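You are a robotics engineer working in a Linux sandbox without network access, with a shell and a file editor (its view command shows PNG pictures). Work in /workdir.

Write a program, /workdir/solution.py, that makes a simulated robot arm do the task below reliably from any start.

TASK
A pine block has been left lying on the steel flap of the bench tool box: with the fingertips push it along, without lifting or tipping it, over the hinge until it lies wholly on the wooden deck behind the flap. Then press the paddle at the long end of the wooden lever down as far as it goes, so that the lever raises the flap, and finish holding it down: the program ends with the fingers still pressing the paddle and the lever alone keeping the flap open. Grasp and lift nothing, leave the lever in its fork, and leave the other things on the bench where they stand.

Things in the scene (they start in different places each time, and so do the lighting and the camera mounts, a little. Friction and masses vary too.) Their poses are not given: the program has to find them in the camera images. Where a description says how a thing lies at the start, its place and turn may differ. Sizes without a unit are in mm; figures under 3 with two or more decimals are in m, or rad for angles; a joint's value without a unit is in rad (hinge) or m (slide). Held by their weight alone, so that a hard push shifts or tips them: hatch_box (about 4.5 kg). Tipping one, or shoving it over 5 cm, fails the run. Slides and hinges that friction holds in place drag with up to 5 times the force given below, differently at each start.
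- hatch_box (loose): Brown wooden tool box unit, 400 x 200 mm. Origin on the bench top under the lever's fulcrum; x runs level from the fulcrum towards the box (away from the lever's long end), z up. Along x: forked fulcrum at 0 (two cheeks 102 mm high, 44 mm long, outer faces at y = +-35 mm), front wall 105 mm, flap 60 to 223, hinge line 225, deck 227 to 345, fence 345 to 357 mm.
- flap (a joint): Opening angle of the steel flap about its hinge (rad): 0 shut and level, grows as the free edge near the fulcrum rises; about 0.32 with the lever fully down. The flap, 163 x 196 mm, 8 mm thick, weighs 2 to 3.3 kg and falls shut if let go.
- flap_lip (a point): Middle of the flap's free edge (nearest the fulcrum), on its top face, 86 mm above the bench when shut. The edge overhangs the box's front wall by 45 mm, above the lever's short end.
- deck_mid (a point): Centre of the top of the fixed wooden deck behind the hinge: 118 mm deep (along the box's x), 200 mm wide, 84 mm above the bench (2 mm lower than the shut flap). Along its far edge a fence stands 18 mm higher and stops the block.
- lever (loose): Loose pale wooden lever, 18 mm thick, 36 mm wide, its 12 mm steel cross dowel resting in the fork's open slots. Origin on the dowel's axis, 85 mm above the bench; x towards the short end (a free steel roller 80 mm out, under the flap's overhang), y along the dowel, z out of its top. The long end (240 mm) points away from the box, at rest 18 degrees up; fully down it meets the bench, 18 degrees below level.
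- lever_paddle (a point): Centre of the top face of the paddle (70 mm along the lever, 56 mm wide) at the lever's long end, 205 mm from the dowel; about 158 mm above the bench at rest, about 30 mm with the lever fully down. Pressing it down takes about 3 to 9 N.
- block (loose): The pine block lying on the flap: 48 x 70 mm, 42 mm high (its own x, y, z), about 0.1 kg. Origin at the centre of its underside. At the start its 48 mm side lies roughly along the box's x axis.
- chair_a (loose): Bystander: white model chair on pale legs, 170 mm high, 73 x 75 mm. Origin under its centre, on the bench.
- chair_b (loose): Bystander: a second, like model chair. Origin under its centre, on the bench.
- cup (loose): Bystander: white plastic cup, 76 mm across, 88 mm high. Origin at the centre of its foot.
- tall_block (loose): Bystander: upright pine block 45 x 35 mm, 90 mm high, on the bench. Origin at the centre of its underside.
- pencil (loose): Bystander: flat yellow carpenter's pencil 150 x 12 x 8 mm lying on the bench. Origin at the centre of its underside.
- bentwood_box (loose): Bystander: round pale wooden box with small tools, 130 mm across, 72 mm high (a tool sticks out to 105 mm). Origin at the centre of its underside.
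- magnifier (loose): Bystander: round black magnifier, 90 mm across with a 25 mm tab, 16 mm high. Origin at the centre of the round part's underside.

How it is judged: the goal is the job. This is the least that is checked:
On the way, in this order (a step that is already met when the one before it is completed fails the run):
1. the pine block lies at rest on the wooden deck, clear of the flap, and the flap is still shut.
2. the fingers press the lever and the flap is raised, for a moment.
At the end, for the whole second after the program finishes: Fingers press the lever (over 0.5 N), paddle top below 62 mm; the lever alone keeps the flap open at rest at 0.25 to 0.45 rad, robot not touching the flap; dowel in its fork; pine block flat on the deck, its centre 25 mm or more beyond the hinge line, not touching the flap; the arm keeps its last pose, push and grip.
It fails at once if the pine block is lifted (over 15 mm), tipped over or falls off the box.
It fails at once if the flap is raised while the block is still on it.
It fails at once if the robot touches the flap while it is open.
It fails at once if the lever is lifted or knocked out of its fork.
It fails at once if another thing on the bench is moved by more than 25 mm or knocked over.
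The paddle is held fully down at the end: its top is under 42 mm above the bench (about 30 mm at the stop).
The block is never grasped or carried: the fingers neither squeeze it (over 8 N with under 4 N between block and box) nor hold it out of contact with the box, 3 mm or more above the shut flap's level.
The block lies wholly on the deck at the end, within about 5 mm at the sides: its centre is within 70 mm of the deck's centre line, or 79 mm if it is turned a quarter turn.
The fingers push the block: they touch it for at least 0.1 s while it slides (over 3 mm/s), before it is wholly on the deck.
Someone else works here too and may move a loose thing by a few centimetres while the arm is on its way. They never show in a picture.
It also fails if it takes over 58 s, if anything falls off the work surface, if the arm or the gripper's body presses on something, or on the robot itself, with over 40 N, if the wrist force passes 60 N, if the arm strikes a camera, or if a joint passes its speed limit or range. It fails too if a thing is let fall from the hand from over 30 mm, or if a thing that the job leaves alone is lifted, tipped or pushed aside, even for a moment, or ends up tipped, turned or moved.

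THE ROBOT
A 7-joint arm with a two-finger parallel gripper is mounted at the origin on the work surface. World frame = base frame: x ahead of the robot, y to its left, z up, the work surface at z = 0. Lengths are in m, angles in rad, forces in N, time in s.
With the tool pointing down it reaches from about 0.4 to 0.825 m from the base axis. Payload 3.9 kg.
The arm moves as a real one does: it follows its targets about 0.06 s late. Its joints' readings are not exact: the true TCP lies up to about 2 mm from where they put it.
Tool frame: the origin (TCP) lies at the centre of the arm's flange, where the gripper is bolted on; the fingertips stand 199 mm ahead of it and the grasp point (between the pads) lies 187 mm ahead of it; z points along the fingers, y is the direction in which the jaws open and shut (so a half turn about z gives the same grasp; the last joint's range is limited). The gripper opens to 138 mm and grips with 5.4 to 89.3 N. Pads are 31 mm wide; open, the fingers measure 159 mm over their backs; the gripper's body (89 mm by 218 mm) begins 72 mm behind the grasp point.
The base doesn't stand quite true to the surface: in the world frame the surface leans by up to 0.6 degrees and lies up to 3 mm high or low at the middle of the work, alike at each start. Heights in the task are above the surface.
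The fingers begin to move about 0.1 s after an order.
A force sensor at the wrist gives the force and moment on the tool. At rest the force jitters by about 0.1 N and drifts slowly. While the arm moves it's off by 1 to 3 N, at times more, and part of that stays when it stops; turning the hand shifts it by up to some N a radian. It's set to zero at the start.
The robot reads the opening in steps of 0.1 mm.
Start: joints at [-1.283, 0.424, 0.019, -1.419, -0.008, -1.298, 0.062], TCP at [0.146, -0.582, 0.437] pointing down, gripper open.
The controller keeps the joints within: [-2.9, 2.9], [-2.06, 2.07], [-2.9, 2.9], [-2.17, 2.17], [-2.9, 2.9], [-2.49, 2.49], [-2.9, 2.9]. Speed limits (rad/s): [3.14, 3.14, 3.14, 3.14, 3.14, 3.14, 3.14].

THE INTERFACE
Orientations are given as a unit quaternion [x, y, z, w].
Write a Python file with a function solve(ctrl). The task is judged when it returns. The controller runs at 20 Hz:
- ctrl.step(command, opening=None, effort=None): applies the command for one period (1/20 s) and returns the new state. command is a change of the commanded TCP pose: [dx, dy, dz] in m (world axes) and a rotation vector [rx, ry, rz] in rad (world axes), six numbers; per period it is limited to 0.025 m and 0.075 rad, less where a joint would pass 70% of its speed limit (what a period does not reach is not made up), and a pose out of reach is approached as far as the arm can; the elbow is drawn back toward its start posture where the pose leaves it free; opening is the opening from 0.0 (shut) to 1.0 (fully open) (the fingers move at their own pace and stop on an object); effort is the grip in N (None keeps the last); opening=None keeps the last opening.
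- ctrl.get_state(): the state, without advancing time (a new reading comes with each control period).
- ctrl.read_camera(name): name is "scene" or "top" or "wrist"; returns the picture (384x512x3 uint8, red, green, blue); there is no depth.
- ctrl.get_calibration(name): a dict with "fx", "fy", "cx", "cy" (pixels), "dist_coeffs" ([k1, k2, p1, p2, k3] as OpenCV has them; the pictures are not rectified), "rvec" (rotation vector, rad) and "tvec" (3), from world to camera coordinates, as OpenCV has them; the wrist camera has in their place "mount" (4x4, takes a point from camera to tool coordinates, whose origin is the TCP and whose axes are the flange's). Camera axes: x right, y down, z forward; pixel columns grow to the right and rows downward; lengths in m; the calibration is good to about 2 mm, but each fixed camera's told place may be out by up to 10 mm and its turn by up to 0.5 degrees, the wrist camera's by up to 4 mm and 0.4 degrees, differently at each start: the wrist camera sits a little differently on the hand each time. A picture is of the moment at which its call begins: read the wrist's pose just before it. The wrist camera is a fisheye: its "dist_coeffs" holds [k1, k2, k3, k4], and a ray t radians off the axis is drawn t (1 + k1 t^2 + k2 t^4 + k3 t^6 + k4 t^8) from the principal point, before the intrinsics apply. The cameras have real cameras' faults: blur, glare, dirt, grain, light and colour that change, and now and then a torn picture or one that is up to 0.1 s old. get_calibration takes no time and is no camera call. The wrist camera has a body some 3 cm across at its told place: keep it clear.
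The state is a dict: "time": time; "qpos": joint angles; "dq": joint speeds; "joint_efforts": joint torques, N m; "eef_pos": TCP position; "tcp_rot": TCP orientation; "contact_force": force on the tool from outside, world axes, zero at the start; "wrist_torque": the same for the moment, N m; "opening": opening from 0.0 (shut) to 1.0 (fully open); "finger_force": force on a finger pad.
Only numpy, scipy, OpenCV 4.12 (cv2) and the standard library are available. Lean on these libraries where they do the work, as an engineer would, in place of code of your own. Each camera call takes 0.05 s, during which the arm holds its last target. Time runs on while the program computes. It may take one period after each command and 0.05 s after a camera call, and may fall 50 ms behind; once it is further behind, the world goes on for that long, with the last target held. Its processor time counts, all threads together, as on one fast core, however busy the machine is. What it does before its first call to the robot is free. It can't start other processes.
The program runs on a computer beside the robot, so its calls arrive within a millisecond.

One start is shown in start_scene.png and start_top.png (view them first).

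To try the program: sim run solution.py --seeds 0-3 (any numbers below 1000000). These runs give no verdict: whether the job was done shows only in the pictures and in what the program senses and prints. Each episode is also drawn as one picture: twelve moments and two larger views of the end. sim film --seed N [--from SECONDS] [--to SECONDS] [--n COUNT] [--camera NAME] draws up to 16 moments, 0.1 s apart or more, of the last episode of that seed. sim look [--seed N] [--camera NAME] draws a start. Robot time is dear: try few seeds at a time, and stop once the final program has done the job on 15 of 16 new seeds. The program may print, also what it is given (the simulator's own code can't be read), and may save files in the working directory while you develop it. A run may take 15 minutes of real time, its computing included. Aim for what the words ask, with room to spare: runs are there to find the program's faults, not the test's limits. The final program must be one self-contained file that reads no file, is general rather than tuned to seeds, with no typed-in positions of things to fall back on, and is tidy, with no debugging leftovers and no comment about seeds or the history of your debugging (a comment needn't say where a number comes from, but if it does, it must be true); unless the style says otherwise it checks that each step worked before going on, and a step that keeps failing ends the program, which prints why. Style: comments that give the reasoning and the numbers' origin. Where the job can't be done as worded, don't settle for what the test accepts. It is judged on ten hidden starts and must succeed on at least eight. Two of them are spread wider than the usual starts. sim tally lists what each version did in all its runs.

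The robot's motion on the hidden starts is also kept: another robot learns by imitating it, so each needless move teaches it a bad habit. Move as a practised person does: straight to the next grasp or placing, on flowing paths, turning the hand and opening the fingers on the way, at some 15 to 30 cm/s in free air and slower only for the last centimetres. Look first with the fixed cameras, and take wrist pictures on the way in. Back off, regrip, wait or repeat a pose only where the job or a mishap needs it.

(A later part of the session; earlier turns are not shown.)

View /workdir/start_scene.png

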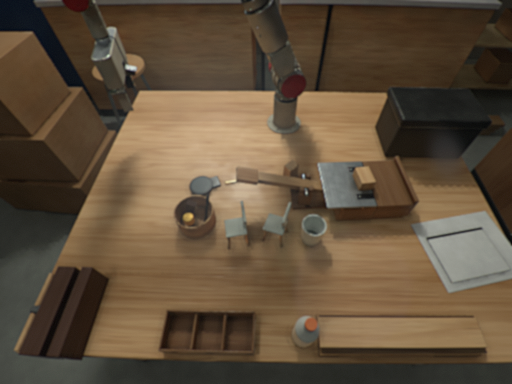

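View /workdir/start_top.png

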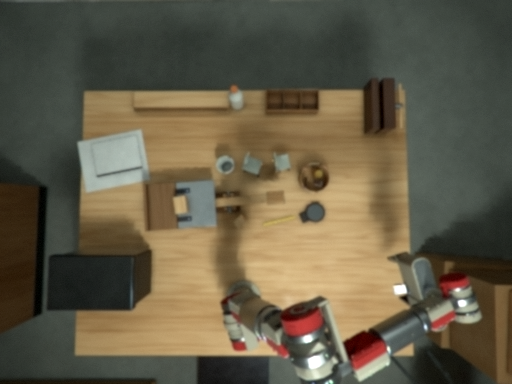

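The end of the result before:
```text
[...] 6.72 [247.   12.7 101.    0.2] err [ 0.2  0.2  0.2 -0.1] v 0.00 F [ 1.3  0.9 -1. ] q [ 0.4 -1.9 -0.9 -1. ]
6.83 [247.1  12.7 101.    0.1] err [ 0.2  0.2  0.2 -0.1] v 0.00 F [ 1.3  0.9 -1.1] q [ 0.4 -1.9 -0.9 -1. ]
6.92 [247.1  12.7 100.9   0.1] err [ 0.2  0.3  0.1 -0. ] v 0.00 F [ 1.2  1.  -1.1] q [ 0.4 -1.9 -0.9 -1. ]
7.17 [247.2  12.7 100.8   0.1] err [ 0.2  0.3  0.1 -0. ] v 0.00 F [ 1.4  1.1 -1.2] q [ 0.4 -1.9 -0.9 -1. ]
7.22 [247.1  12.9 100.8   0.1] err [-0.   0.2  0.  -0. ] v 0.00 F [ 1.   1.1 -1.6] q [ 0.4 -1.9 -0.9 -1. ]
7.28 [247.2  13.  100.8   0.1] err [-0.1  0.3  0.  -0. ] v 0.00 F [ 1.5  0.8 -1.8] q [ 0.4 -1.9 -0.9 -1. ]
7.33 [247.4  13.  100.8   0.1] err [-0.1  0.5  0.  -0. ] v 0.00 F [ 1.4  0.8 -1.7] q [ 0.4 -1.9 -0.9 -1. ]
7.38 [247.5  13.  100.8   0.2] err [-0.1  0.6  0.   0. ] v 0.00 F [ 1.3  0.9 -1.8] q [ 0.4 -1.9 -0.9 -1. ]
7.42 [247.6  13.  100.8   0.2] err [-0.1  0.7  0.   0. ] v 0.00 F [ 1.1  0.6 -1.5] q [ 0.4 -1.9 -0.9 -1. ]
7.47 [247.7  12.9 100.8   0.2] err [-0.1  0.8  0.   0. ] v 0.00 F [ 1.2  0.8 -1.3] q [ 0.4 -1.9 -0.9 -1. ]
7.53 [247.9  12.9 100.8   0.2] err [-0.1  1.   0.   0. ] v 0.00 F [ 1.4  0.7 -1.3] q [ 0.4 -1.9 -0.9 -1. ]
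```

View /workdir/m.png

View /workdir/pics/film_23_8.png

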